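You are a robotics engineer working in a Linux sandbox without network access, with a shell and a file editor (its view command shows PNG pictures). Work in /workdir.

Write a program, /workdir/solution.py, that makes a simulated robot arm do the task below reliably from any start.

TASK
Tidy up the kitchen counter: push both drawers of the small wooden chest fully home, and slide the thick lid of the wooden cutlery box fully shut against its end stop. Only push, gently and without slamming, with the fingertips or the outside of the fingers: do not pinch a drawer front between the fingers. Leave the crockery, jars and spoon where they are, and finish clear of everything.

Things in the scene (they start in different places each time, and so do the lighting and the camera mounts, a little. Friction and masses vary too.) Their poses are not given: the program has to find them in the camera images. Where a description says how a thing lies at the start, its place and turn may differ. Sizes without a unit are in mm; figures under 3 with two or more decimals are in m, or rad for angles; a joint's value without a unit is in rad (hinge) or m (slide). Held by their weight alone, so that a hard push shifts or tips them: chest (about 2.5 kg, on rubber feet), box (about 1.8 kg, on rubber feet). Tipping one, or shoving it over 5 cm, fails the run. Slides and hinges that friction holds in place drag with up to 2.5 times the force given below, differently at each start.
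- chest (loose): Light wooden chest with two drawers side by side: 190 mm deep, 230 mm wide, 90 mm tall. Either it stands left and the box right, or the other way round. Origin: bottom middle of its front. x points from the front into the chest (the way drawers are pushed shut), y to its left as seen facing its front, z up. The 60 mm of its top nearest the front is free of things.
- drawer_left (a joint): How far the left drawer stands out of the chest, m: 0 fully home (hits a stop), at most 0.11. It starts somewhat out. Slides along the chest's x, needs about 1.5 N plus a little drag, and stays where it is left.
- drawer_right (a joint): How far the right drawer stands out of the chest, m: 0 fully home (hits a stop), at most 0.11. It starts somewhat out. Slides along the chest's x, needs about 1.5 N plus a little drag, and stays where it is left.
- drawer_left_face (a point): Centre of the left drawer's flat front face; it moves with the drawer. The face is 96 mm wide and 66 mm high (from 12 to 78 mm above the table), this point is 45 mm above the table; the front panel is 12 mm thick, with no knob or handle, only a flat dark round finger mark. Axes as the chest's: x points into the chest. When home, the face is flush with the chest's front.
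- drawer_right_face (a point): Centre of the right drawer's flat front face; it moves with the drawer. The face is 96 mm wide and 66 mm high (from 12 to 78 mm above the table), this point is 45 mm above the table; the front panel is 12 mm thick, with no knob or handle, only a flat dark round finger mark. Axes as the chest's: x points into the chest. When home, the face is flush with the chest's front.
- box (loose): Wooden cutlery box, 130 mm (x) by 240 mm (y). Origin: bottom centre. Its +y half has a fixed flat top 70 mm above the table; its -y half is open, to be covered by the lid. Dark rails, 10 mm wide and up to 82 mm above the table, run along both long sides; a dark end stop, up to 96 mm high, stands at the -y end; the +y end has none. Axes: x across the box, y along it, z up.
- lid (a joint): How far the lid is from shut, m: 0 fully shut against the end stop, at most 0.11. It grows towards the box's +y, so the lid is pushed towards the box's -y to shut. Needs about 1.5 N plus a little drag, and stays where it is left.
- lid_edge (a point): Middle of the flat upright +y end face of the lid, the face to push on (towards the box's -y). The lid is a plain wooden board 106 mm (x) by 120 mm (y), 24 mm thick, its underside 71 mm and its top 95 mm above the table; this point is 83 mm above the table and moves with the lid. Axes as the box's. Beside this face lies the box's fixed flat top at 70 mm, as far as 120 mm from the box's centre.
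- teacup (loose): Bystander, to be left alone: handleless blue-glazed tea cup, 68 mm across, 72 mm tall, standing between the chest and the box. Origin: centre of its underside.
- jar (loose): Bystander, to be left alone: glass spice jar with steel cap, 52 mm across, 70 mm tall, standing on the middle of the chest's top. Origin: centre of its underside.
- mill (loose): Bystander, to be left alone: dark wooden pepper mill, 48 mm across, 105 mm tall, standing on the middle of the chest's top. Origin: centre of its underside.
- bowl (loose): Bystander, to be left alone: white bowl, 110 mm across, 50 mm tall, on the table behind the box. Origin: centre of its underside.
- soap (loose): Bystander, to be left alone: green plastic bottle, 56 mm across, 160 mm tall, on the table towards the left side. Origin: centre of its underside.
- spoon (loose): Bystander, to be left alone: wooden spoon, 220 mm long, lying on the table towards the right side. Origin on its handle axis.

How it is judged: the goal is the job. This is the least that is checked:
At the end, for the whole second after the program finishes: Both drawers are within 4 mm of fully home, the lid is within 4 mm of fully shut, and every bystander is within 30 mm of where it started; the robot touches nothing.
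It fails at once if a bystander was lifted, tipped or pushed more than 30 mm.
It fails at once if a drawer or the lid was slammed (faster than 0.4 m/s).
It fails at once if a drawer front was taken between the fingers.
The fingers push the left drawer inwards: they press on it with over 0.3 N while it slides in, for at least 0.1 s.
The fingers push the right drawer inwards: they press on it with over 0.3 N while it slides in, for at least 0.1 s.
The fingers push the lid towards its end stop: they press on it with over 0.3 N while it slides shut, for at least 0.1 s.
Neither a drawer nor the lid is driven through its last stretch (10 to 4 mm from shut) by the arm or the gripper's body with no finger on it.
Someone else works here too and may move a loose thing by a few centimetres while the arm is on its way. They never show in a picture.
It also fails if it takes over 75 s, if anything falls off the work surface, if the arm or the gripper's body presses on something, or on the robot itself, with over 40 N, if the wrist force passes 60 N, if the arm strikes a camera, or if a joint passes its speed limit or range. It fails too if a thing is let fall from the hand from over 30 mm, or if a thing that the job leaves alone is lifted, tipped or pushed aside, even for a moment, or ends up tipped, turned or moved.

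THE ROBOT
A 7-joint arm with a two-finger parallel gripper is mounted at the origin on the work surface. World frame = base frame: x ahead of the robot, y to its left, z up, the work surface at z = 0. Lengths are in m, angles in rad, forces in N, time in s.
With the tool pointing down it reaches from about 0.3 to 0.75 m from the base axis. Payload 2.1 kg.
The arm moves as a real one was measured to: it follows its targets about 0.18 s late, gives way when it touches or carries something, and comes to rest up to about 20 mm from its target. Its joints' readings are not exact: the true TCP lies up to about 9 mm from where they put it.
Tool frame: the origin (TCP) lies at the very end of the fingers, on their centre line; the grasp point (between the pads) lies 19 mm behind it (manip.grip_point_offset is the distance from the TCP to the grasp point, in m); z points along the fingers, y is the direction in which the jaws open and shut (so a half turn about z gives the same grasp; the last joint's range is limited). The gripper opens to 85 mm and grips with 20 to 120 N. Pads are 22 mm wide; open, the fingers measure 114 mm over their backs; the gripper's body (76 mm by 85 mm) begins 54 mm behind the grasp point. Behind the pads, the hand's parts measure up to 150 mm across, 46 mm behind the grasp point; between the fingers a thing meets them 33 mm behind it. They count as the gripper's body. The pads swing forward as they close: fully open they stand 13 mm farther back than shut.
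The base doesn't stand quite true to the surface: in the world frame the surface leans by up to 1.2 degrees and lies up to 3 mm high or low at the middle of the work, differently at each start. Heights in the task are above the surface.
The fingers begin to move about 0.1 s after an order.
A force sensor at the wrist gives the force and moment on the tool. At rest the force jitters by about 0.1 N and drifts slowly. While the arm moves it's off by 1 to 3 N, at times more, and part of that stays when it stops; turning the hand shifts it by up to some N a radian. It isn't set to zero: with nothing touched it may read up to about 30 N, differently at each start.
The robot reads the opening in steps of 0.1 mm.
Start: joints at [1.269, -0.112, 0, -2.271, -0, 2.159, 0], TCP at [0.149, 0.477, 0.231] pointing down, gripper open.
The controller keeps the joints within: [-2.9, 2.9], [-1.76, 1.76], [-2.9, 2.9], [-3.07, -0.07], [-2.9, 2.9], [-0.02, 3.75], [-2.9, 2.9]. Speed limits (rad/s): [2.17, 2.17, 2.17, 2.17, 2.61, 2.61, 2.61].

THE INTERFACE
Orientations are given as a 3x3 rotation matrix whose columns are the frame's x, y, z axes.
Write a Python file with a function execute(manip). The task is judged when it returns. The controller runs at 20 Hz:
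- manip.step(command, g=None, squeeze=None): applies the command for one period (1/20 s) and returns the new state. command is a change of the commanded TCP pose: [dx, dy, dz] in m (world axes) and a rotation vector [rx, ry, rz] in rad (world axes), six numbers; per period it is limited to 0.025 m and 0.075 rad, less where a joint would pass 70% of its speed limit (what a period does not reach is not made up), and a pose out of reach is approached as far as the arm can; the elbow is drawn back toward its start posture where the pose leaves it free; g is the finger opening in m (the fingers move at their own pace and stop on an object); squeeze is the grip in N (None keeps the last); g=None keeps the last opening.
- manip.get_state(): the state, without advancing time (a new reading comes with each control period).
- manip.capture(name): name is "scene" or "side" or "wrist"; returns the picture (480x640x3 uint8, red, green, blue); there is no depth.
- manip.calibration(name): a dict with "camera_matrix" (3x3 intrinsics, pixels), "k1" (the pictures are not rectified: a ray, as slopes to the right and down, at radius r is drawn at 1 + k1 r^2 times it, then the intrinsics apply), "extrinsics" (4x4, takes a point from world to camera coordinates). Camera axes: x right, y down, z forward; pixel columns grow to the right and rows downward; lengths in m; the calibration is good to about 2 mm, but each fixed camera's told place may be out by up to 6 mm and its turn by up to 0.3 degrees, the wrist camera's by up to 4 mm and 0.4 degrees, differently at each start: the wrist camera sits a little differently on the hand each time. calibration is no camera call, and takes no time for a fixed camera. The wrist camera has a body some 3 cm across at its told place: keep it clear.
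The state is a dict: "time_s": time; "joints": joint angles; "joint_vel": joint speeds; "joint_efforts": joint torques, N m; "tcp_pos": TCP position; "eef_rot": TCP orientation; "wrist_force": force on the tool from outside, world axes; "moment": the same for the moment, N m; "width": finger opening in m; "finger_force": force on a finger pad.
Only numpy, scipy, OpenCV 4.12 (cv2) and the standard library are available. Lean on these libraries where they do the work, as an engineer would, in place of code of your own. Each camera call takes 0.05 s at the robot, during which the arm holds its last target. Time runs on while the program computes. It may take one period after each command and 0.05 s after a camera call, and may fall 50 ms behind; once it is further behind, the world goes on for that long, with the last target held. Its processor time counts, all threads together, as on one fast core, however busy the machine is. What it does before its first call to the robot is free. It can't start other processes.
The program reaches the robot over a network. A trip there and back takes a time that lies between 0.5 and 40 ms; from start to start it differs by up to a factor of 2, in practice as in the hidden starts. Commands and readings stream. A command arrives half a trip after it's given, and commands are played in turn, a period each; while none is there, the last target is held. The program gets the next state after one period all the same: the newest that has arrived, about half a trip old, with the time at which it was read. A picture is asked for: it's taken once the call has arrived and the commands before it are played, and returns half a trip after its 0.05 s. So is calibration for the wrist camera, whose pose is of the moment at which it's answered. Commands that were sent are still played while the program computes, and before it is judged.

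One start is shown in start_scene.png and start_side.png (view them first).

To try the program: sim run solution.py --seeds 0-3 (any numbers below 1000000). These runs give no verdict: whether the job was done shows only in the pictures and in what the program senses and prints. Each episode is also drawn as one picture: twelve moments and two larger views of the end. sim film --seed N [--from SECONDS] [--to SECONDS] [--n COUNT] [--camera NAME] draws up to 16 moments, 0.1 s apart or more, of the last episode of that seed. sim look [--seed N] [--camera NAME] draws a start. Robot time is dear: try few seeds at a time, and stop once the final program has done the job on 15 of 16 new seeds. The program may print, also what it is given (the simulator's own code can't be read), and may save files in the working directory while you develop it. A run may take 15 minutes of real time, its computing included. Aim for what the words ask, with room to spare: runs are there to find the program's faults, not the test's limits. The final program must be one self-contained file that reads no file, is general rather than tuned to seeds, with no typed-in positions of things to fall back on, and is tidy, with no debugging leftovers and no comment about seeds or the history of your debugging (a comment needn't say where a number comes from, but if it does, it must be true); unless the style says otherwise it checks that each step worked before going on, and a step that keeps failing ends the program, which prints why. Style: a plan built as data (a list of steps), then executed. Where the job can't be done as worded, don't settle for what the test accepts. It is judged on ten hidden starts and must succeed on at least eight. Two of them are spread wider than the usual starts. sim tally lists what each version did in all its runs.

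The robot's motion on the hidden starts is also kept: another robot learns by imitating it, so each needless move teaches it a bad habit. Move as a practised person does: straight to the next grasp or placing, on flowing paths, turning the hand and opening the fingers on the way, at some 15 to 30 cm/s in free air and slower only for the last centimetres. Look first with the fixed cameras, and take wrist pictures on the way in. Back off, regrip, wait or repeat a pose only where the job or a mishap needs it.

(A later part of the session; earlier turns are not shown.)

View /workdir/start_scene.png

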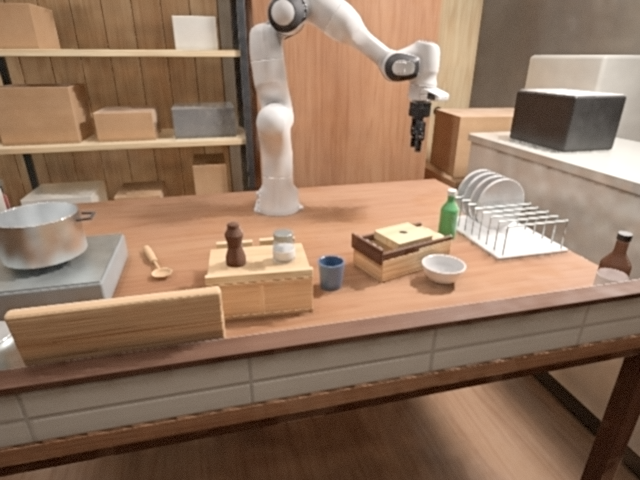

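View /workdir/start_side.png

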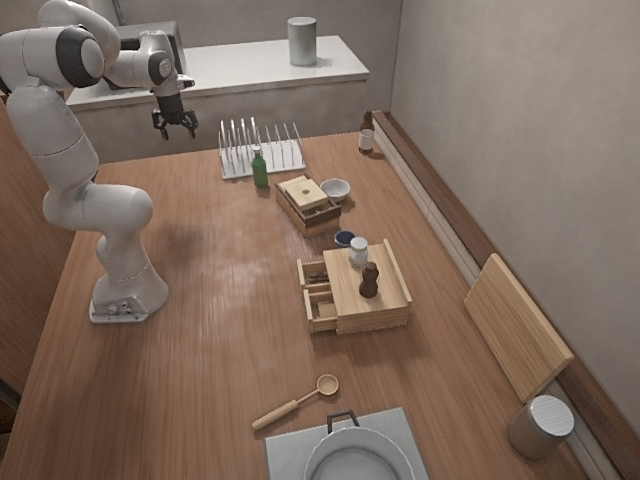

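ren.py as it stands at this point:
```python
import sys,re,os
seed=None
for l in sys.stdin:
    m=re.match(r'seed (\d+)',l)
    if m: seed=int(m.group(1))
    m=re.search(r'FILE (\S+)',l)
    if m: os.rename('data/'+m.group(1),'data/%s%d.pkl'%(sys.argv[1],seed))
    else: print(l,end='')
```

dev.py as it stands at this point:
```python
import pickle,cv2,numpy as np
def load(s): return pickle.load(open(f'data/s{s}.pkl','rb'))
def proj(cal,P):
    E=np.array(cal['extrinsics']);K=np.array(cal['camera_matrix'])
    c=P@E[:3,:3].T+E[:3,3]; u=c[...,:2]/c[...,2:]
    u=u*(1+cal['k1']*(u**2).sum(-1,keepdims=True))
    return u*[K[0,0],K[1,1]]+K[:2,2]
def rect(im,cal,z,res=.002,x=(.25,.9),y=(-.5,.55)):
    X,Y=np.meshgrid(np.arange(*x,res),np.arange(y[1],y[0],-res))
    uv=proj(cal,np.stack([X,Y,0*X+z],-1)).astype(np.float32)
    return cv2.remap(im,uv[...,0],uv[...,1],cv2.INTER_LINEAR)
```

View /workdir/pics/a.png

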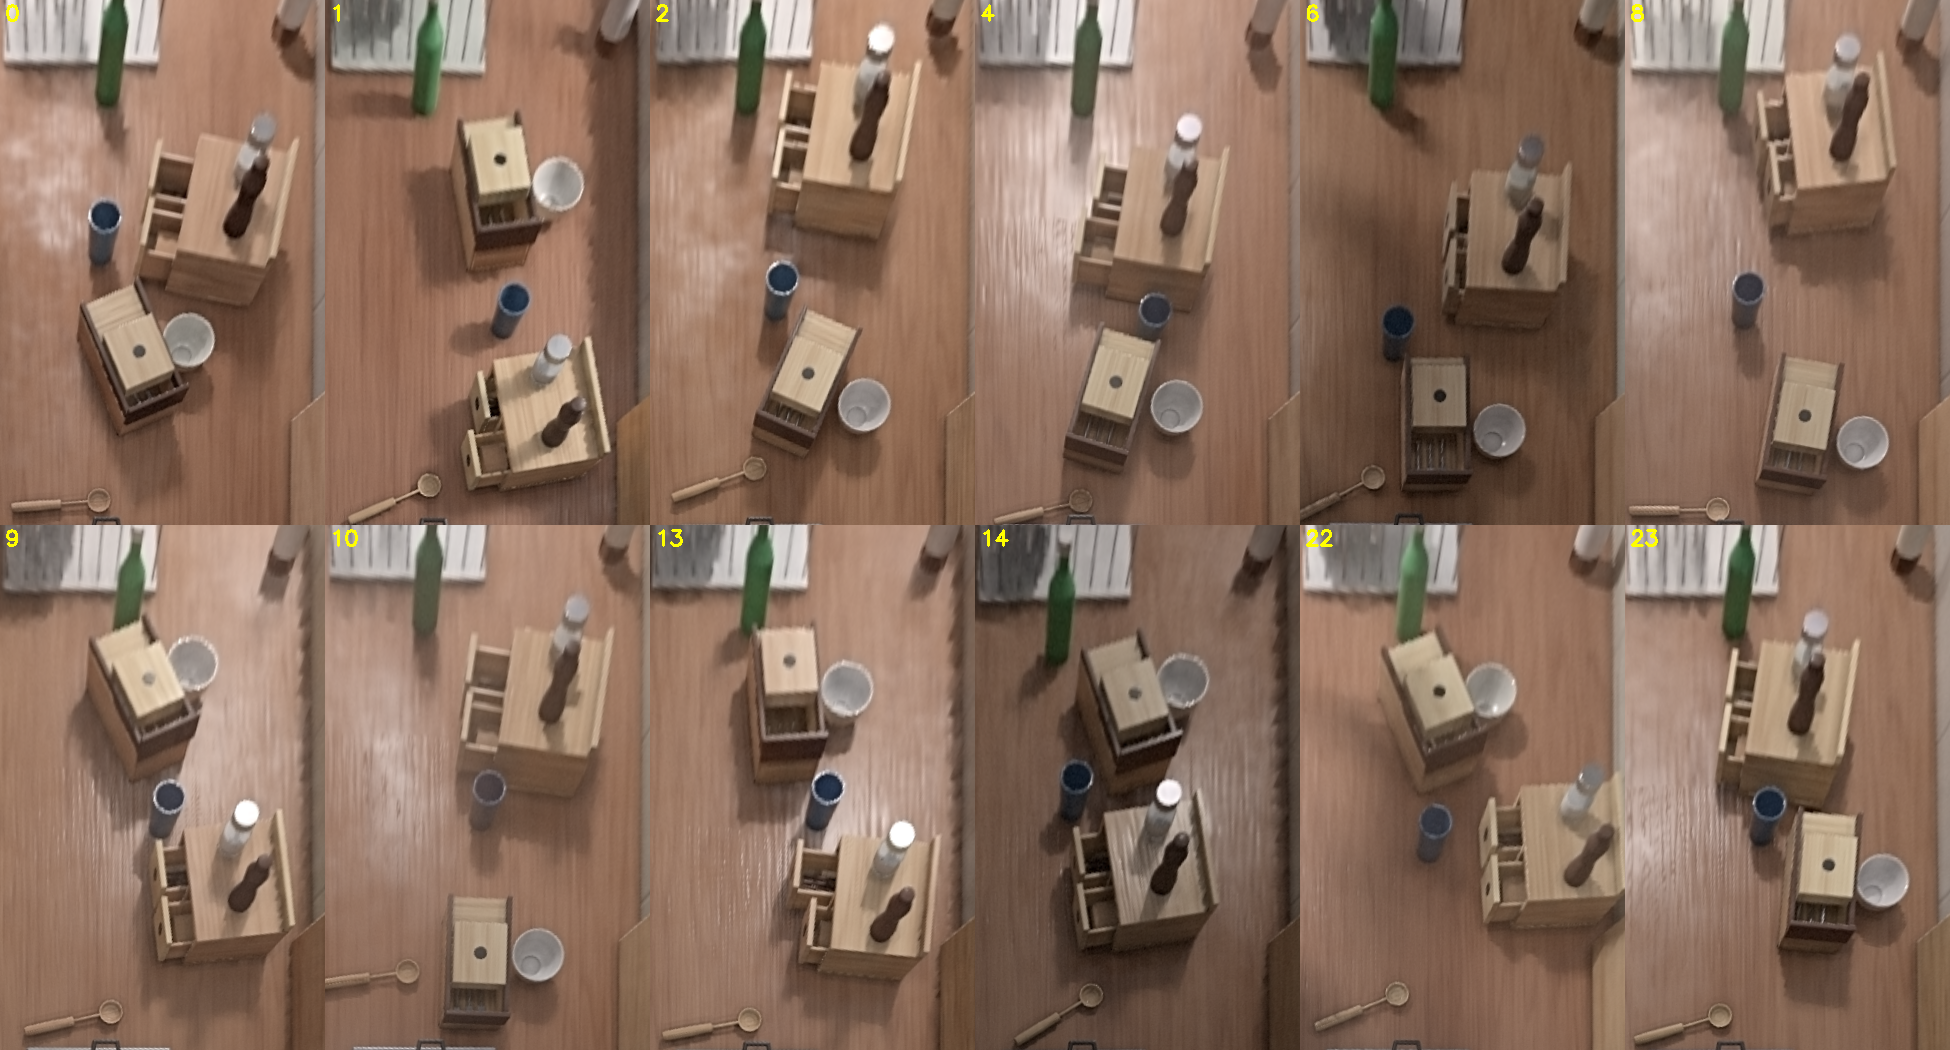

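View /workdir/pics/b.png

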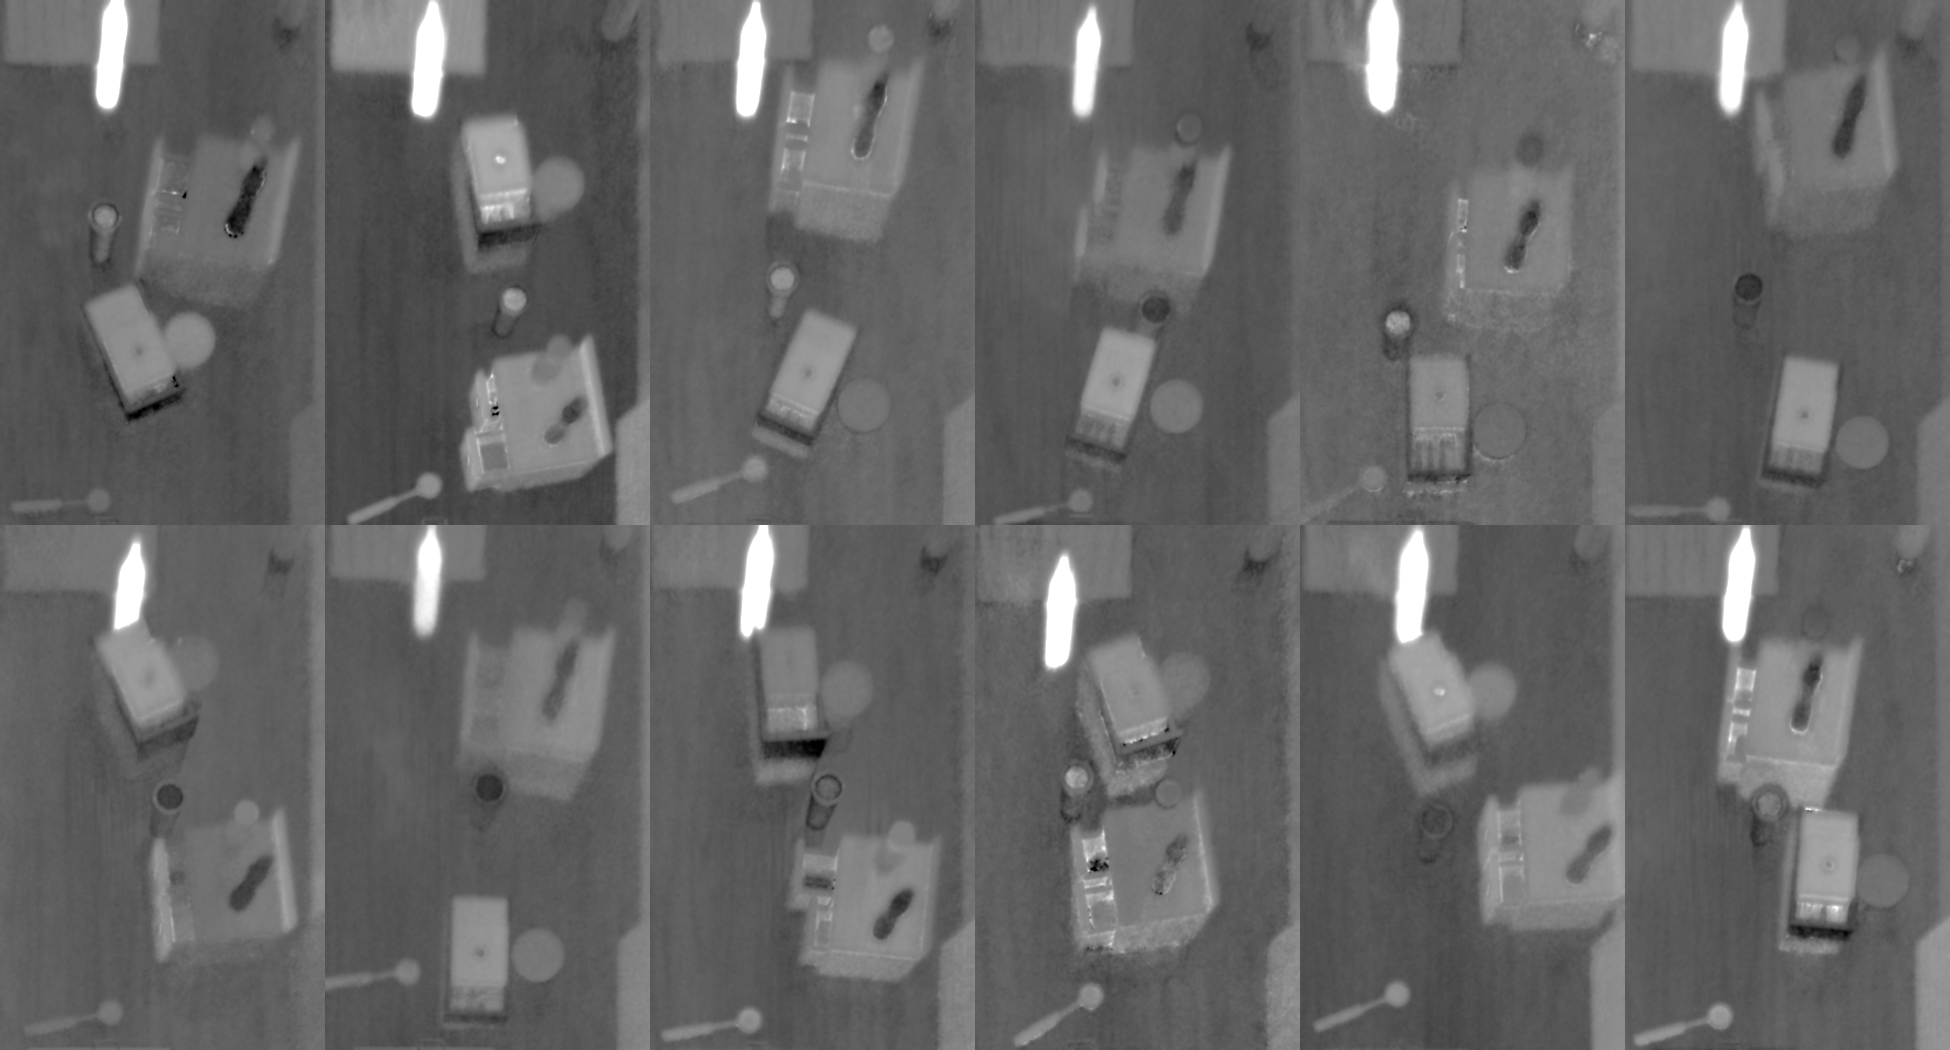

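```bash
cd /workdir; cat > probe2.py <<'E'
import numpy as np, pickle, os, time
from scipy.spatial.transform import Rotation as Ro
def ori(yaw,tilt): return Ro.from_euler('z',yaw,degrees=True)*Ro.from_euler('y',-tilt,degrees=True)*Ro.from_euler('x',np.pi)
def execute(m):
    s=m.get_state(); d={'state':s,'log':[],'pics':[]}
    for c in ('scene','side','wrist'):
        d[c]=(m.capture(c),m.calibration(c))
    p=np.array(s['tcp_pos']);R=Ro.from_matrix(s['eef_rot'])
    def pic():
        a=m.get_state();im=m.capture('wrist');b=m.get_state();cal=m.calibration('wrist');c=m.get_state()
        d['pics'].append((im,cal,a,b,c)); print(a['time_s'],b['time_s'],c['time_s'])
    def go(q,Q,T,shots=(),hold=14):
        nonlocal p,R
        n=int(T*20);p0=p.copy();R0=R;rv=(Q*R.inv()).as_rotvec()
        for i in range(1,n+1+hold):
            u=min(i/n,1);u=u*u*(3-2*u)
            pn=p0+(np.array(q)-p0)*u;Rn=Ro.from_rotvec(rv*u)*R0
            s=m.step(np.r_[pn-p,(Rn*R.inv()).as_rotvec()],g=0.0);p,R=pn,Rn
            d['log'].append((p.copy(),R.as_matrix(),s))
            if i in shots: pic()
        pic(); print(np.round(s['tcp_pos']-p,4),np.round((Ro.from_matrix(s['eef_rot'])*R.inv()).as_rotvec(),3),np.round(s['joints'],2),np.round(s['wrist_force'],1))
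    go([.40,.2,.27],ori(0,20),2.0)
    go([.50,.16,.17],ori(-14,25),1.0)
    go([.47,.165,.12],ori(-14,25),.7)
    go([.50,.05,.22],ori(10,0),1.2,(12,))
    go([.54,-.1,.20],ori(24,0),1.0,(8,))
    go([.49,-.08,.14],ori(24,0),1.0)
    n='p%d.pkl'%time.time_ns()
    pickle.dump(d,open('data/'+n,'wb'))
    print('FILE',n)
E
sim run probe2.py --seeds 0 | python3 ren.py f
cat > t2.py <<'E'
from dev import *
d=pickle.load(open('data/f0.pkl','rb'))
ims=[p[0][...,::-1] for p in d['pics']]; ims.append(ims[0]*0)
cv2.imwrite('pics/a.png',np.vstack([np.hstack(ims[i:i+3]) for i in (0,3,6)]))
np.set_printoptions(precision=1,suppress=True,linewidth=200)
for p,R,s in d['log'][:150:2]: print('%.3f'%s['time_s'],p*1e3,(s['tcp_pos']-p)*1e3,s['wrist_force']-d['state']['wrist_force'],s['width'])
E
python3 t2.py
```

View /workdir/pics/a.png

```text
seed 0: ran (13.18 s)
  peaks (forces smoothed over 0.04 s; joint_speed as a share of its limit): {'wrist_N': 1.27, 'joint_speed': 0.71}
  printed:
    2.8917 2.9583 2.9667
    [ 0.0002  0.0018 -0.0031] [-0.012  0.018  0.015] [ 0.59 -0.51 -0.05 -2.65 -0.3   2.4   0.72] [ 4.9  1.1 -6.1]
    4.6667 4.725 4.7333
    [-0.0082 -0.0004 -0.0033] [-0.003  0.017  0.009] [ 0.28 -0.12  0.06 -2.58 -0.63  2.75  1.13] [ 4.8  0.3 -6. ]
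    6.1333 6.2 6.2083
    [-0.0026 -0.0005 -0.0003] [-0.015  0.012  0.005] [ 0.26 -0.04  0.09 -2.63 -0.89  2.83  1.4 ] [ 4.8  0.6 -5.8]
    6.8083 6.8667 6.8833
    8.1833 8.25 8.2583
    [-0.0061  0.0065 -0.0088] [-0.013 -0.042 -0.038] [ 0.29 -0.12 -0.16 -2.35 -0.05  2.27  0.02] [ 5.1  1.8 -7. ]
    8.6583 8.725 8.7333
    10.0333 10.0917 10.1083
    [-0.0096  0.009  -0.008 ] [-0.005 -0.02  -0.037] [ 0.04  0.03 -0.21 -2.21  0.01  2.27 -0.56] [ 4.7  2.6 -7.2]
    11.8083 11.875 11.8833
    [ 0.0002  0.0065 -0.0106] [-0.001 -0.009 -0.016] [-0.04  0.03 -0.11 -2.4   0.01  2.44 -0.56] [ 4.6  2.7 -7.2]
seed 0 drawn, picture: /workdir/pics/film_27_0.png
1 run
0.242 [148.9 476.3 229.8] [-0.5  0.5 -0.1] [-0. -0.  0.] 0.085426
0.342 [152.5 472.3 230.3] [-4.   4.4 -0.6] [-0.1  0.1  0.1] 0.08094900000000001
0.442 [159.2 464.9 231.4] [-10.5  11.6  -2. ] [-0.6  0.1  0.4] 0.067397
0.542 [168.8 454.3 233. ] [-17.7  20.1  -4.7] [-0.8  0.6 -0.6] 0.052877
0.642 [180.9 441.  234.9] [-23.5  28.5  -8. ] [-0.7  1.5 -0. ] 0.03751
0.742 [195.  425.5 237.2] [-26.5  35.4 -10.2] [-1.2  0.3 -0.4] 0.021538
0.842 [210.9 408.1 239.7] [-28.   40.2 -11.1] [ 0.2 -0.  -0.2] 0.005929
0.942 [228.  389.2 242.4] [-29.1  43.4 -10.8] [ 0.2 -0.6 -0.6] 0.0
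1.042 [246.1 369.3 245.3] [-30.   45.3 -10.1] [1.2 0.4 0.7] 0.0
1.142 [264.8 348.8 248.3] [-30.7  46.   -9.4] [1.4 0.2 0.4] 0.0
1.242 [283.6 328.  251.4] [-31.   45.8  -9. ] [0.9 0.  0.3] 0.0
1.342 [302.3 307.5 254.3] [-30.9  44.8  -8.8] [ 1.4 -0.4 -0.7] 0.0
1.442 [320.4 287.6 257.2] [-30.4  43.1  -8.6] [ 2.2 -2.2  0.3] 0.0
1.542 [337.6 268.7 260. ] [-29.4  40.7  -8.4] [ 2.  -0.8  0.6] 0.0
1.642 [353.4 251.3 262.5] [-27.8  37.7  -8.1] [ 2.9 -1.8  2.1] 0.0
1.742 [367.5 235.7 264.8] [-25.7  34.2  -7.7] [ 2.9 -1.9  1.1] 0.0
1.842 [379.6 222.5 266.7] [-22.8  30.   -7.2] [ 2.9 -2.5  0.8] 0.0
1.942 [389.2 211.9 268.3] [-19.2  25.2  -6.7] [ 3.8 -2.8  0.8] 0.0
2.042 [396.  204.4 269.4] [-14.7  19.7  -6.1] [ 3.6 -2.8  0.9] 0.0
2.142 [399.5 200.5 269.9] [-9.5 13.4 -5.3] [ 2.7 -2.6  1.2] 0.0
2.242 [400. 200. 270.] [-4.1  6.7 -4.3] [ 3.1 -3.6  1.3] 0.0
2.342 [400. 200. 270.] [-1.1  2.9 -3.7] [ 3.2 -3.1  1.1] 0.0
2.442 [400. 200. 270.] [-0.2  1.9 -3.4] [ 2.7 -2.9  0.9] 0.0
2.542 [400. 200. 270.] [-0.2  2.2 -3.3] [ 2.4 -3.   1. ] 0.0
2.642 [400. 200. 270.] [-0.3  2.4 -3.3] [ 2.7 -2.8  0.9] 0.0
2.742 [400. 200. 270.] [-0.2  2.3 -3.2] [ 2.7 -2.8  0.8] 0.0
2.842 [400. 200. 270.] [ 0.1  1.9 -3.1] [ 2.8 -3.   1. ] 0.0
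3.017 [400.7 199.7 269.3] [-0.2  1.6 -2.3] [ 2.6 -3.2  1.2] 0.0
3.117 [406.1 197.6 263.9] [-5.3  3.5  3.1] [ 2.9 -2.8  1.1] 0.0
3.217 [415.6 193.8 254.4] [-13.7   6.5  12.2] [ 2.5 -2.9  1.7] 0.0
3.317 [428.2 188.7 241.8] [-23.1   9.1  22.3] [ 2.5 -3.5  1.8] 0.0
3.417 [442.5 183.  227.5] [-30.1  10.4  30.2] [ 1.4 -3.2  2.3] 0.0
3.517 [457.5 177.  212.5] [-33.5   9.9  34.5] [ 2.7 -2.9  1.3] 0.0
3.617 [471.8 171.3 198.2] [-34.8   8.5  34.1] [ 2.5 -3.5  1.2] 0.0
3.717 [484.4 166.2 185.6] [-35.1   6.   29.2] [ 2.3 -3.9  1.1] 0.0
3.817 [493.9 162.4 176.1] [-32.8   3.3  22.4] [ 3.6 -3.7  0.9] 0.0
3.917 [499.3 160.3 170.7] [-26.8   0.4  14.2] [ 3.1 -3.7  0.3] 0.0
4.017 [500. 160. 170.] [-18.2  -2.4   4.4] [ 2.8 -3.3  1.1] 0.0
4.117 [500. 160. 170.] [-12.4  -3.5  -2.3] [ 3.4 -4.4  0.7] 0.0
4.217 [500. 160. 170.] [-9.7 -3.  -4.7] [ 3.2 -3.9  1.2] 0.0
4.317 [500. 160. 170.] [-8.7 -1.7 -4.2] [ 2.7 -3.6  1.5] 0.0
4.417 [500. 160. 170.] [-8.2 -0.8 -3.5] [ 2.5 -3.5  1.3] 0.0
4.517 [500. 160. 170.] [-8.2 -0.4 -3.3] [ 2.5 -3.8  1.2] 0.0
4.617 [500. 160. 170.] [-8.2 -0.4 -3.3] [ 2.5 -3.9  1.3] 0.0
4.783 [499.6 160.1 169.3] [-7.7 -0.5 -2.6] [ 2.5 -3.8  1.2] 0.0
4.883 [496.5 160.6 164.1] [-4.6 -1.1  2.6] [ 2.6 -3.9  1.4] 0.0
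4.983 [491.3 161.5 155.4] [ 0.7 -2.  11.2] [ 2.8 -3.9  1.7] 0.0
5.083 [485.  162.5 145. ] [ 6.5 -2.7 19.6] [ 3.  -3.9  1.9] 0.0
5.183 [478.7 163.5 134.6] [ 9.8 -2.7 23.6] [ 2.9 -4.5  1.9] 0.0
5.283 [473.5 164.4 125.9] [ 9.6 -2.4 22. ] [ 3.1 -4.   1.4] 0.0
5.383 [470.4 164.9 120.7] [ 6.3 -2.  15.8] [ 2.4 -3.4  1.2] 0.0
5.483 [470. 165. 120.] [ 1.2 -1.4  7. ] [ 2.  -4.1  1. ] 0.0
5.583 [470. 165. 120.] [-1.9 -0.9  1.3] [ 2.1 -3.8  1. ] 0.0
5.683 [470. 165. 120.] [-2.6 -0.6 -0.4] [ 2.7 -3.6  1.4] 0.0
5.783 [470. 165. 120.] [-2.6 -0.5 -0.3] [ 2.7 -3.9  1.7] 0.0
5.883 [470. 165. 120.] [-2.6 -0.5 -0.3] [ 2.6 -3.8  1.5] 0.0
5.983 [470. 165. 120.] [-2.6 -0.5 -0.3] [ 2.5 -3.9  1.6] 0.0
6.083 [470. 165. 120.] [-2.6 -0.5 -0.3] [ 2.7 -3.6  1.4] 0.0
6.258 [470.2 164.4 120.5] [-2.7  0.1 -0.8] [ 2.6 -3.7  1.4] 0.0
6.358 [471.3 160.1 124.3] [-3.9  4.5 -4.6] [ 2.7 -3.8  1.4] 0.0
6.458 [473.4 152.1 131.2] [ -5.8  12.  -11.5] [ 1.9 -3.2  1.1] 0.0
6.558 [476.2 141.4 140.6] [ -7.6  20.  -20.5] [ 1.2 -3.5  0.6] 0.0
6.658 [479.5 128.6 151.6] [ -7.3  26.3 -28. ] [ 3.4 -3.   0.8] 0.0
6.758 [483.1 114.7 163.8] [ -6.6  29.9 -33.5] [ 2.7 -3.6  1.1] 0.0
6.933 [486.9 100.3 176.2] [ -5.7  20.7 -29.4] [ 3.1 -4.3  1.7] 0.0
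7.033 [490.5  86.4 188.4] [ -6.3  25.  -31.2] [ 3.2 -3.8  1.4] 0.0
7.133 [493.8  73.6 199.4] [ -9.7  28.  -34. ] [ 1.8 -2.4  1.1] 0.0
7.233 [496.6  62.9 208.8] [-11.   26.7 -33.1] [ 2.6 -2.   0.2] 0.0
7.333 [498.7  54.9 215.7] [-10.4  22.5 -27.9] [ 3.4 -3.5  0.4] 0.0
7.433 [499.8  50.6 219.5] [ -9.4  16.8 -19.7] [ 2.9 -2.7  0.7] 0.0
7.533 [500.  50. 220.] [ -8.1  10.2 -10.6] [ 3.2 -2.8  0.8] 0.0
7.633 [500.  50. 220.] [-6.6  6.6 -5.6] [ 2.9 -3.   0.8] 0.0
7.733 [500.  50. 220.] [-5.8  5.9 -5.1] [ 2.8 -2.3  0.5] 0.0
7.833 [500.  50. 220.] [-5.8  6.1 -6.8] [ 2.8 -2.4  0.3] 0.0
7.933 [500.  50. 220.] [-6.2  6.4 -8.3] [ 2.9 -2.1  0.1] 0.0
```

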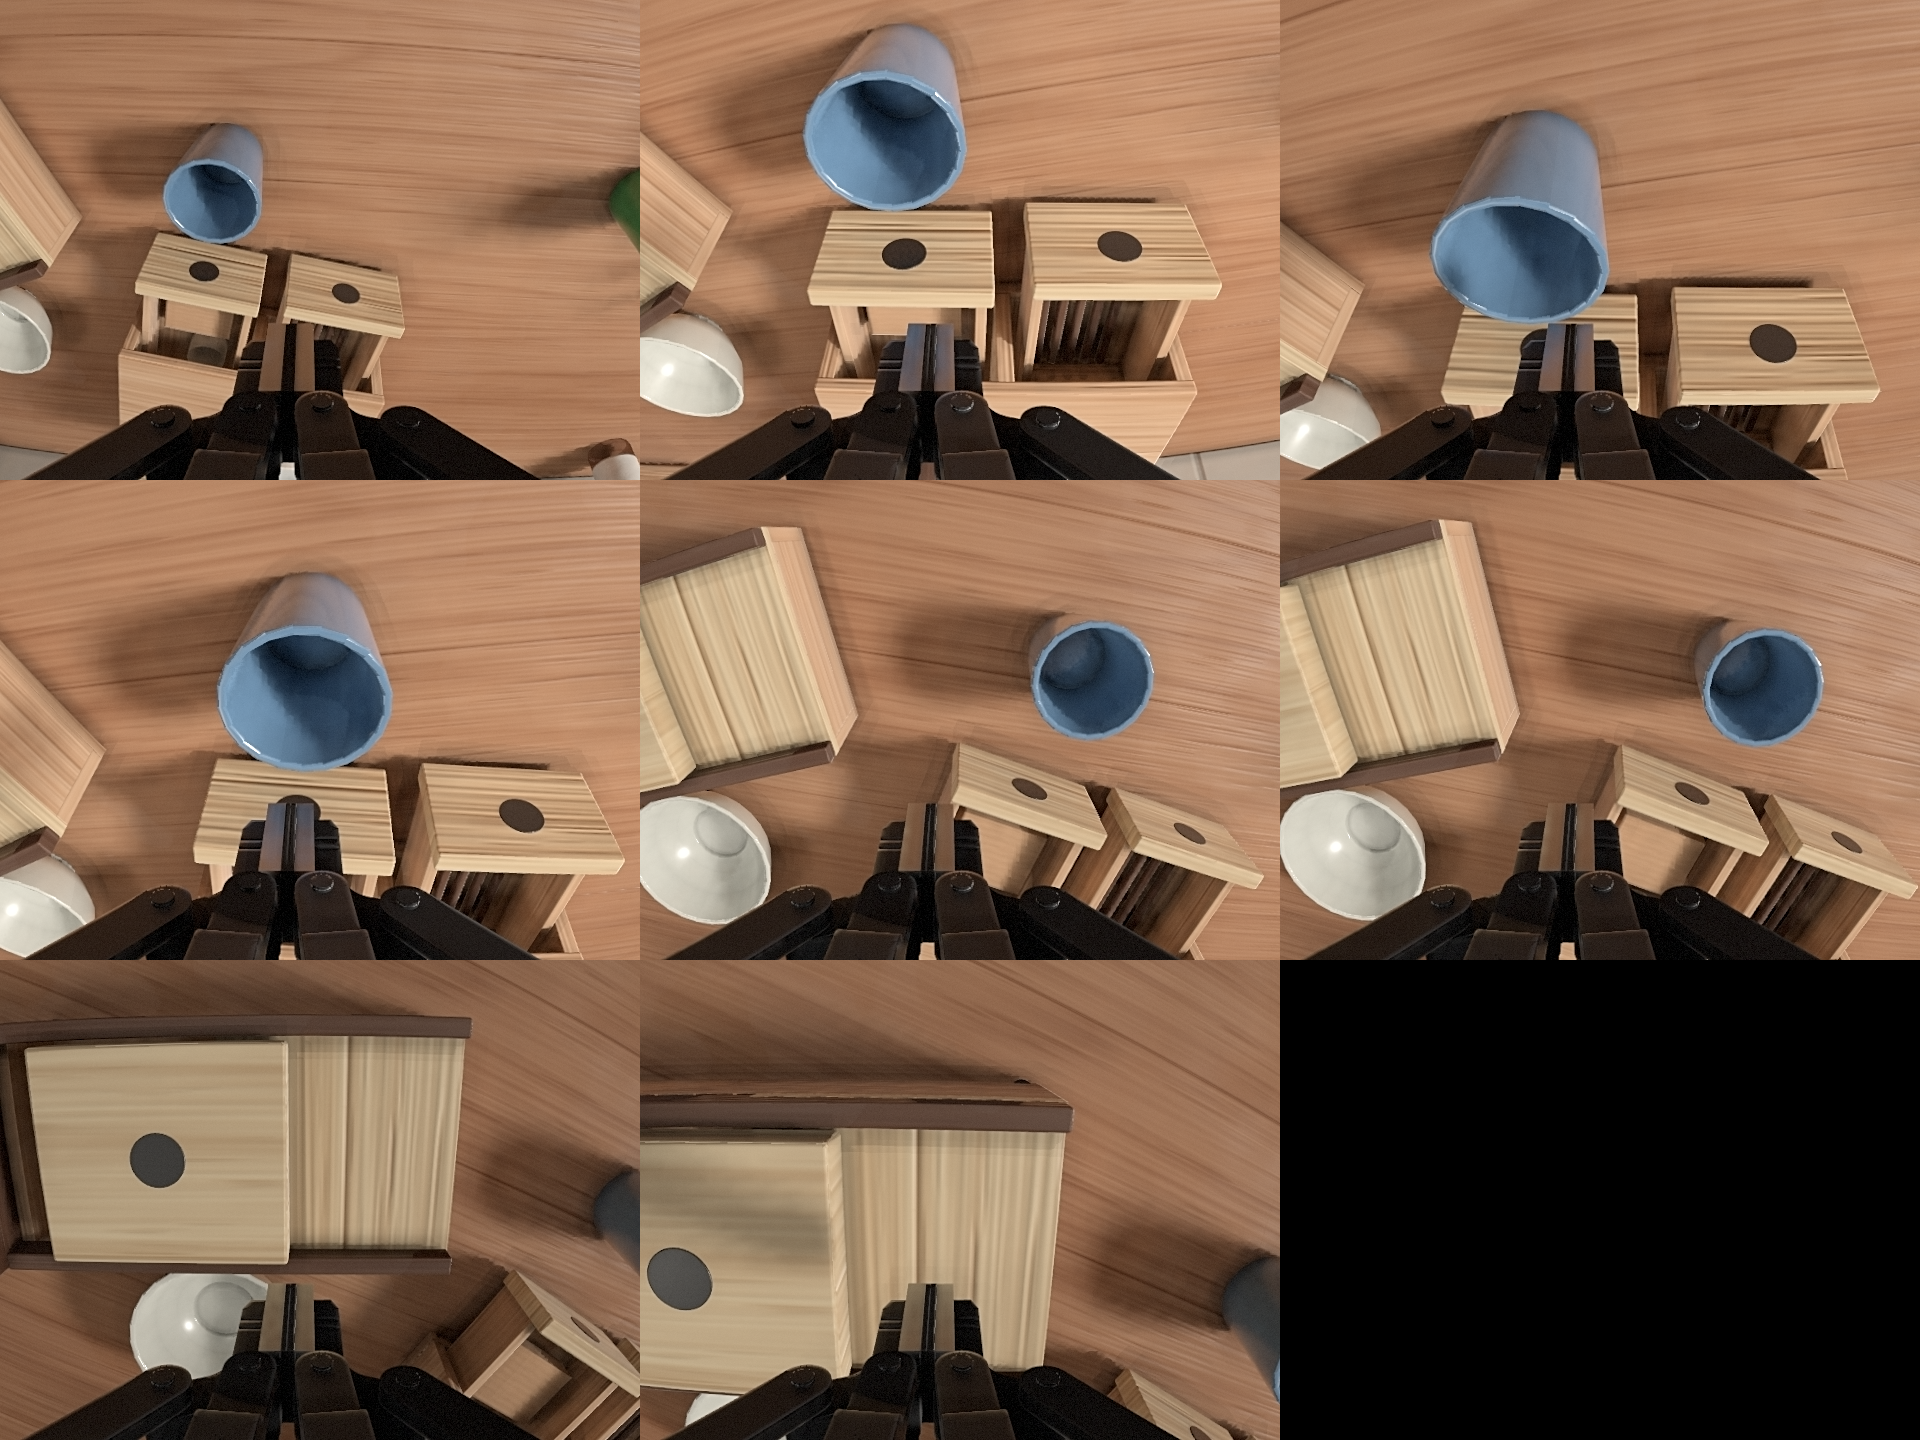

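```bash
cd /workdir; cat > t3.py <<'E'
from dev import *
from scipy.optimize import least_squares
d=pickle.load(open('data/f0.pkl','rb'))
P=d['pics']
np.set_printoptions(precision=4,suppress=True,linewidth=200)
def T(s):
    M=np.eye(4);M[:3,:3]=s['eef_rot'];M[:3,3]=s['tcp_pos'];return M
print(np.linalg.inv(d['wrist'][1]['extrinsics']@T(d['state'])))
for im,cal,a,b,c in P: print([np.linalg.inv(cal['extrinsics']@T(s))[:3,3] for s in (a,b,c)])
a=cv2.resize(P[1][0][150:480,130:630,::-1],None,fx=2,fy=2,interpolation=cv2.INTER_CUBIC)
sc=load(4)['scene'][0][200:330,130:460,::-1]; sc=cv2.resize(sc,(1000,394),interpolation=cv2.INTER_CUBIC)
si=load(1)['side'][0][150:390,270:490,::-1]; si=cv2.resize(si,(966,1054),interpolation=cv2.INTER_CUBIC)
cv2.imwrite('pics/a.png',np.hstack([np.vstack([a,sc]),si]))
E
python3 t3.py
```

View /workdir/pics/a.png

View /workdir/pics/film_27_0.png

```text
[[ 0.0008  0.9475  0.3197 -0.0817]
 [-1.      0.0005  0.0009 -0.0077]
 [ 0.0007 -0.3197  0.9475 -0.1422]
 [ 0.      0.      0.      1.    ]]
[array([-0.0817, -0.0076, -0.1421]), array([-0.0817, -0.0077, -0.1422]), array([-0.0817, -0.0077, -0.1422])]
[array([-0.0817, -0.0076, -0.1422]), array([-0.0817, -0.0076, -0.1422]), array([-0.0817, -0.0077, -0.1422])]
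[array([-0.0817, -0.0077, -0.1422]), array([-0.0817, -0.0077, -0.1422]), array([-0.0817, -0.0077, -0.1422])]
[array([-0.0735,  0.0037, -0.1491]), array([-0.0807, -0.0062, -0.1432]), array([-0.0828, -0.0091, -0.1412])]
[array([-0.0817, -0.0076, -0.1423]), array([-0.0817, -0.0076, -0.1422]), array([-0.0817, -0.0077, -0.1422])]
[array([-0.0814,  0.0044, -0.1411]), array([-0.0817, -0.0077, -0.1422]), array([-0.0818, -0.0094, -0.1424])]
[array([-0.0818, -0.0075, -0.1422]), array([-0.0818, -0.0076, -0.1422]), array([-0.0817, -0.0077, -0.1422])]
[array([-0.0818, -0.0077, -0.1422]), array([-0.0817, -0.0077, -0.1422]), array([-0.0817, -0.0077, -0.1422])]
```

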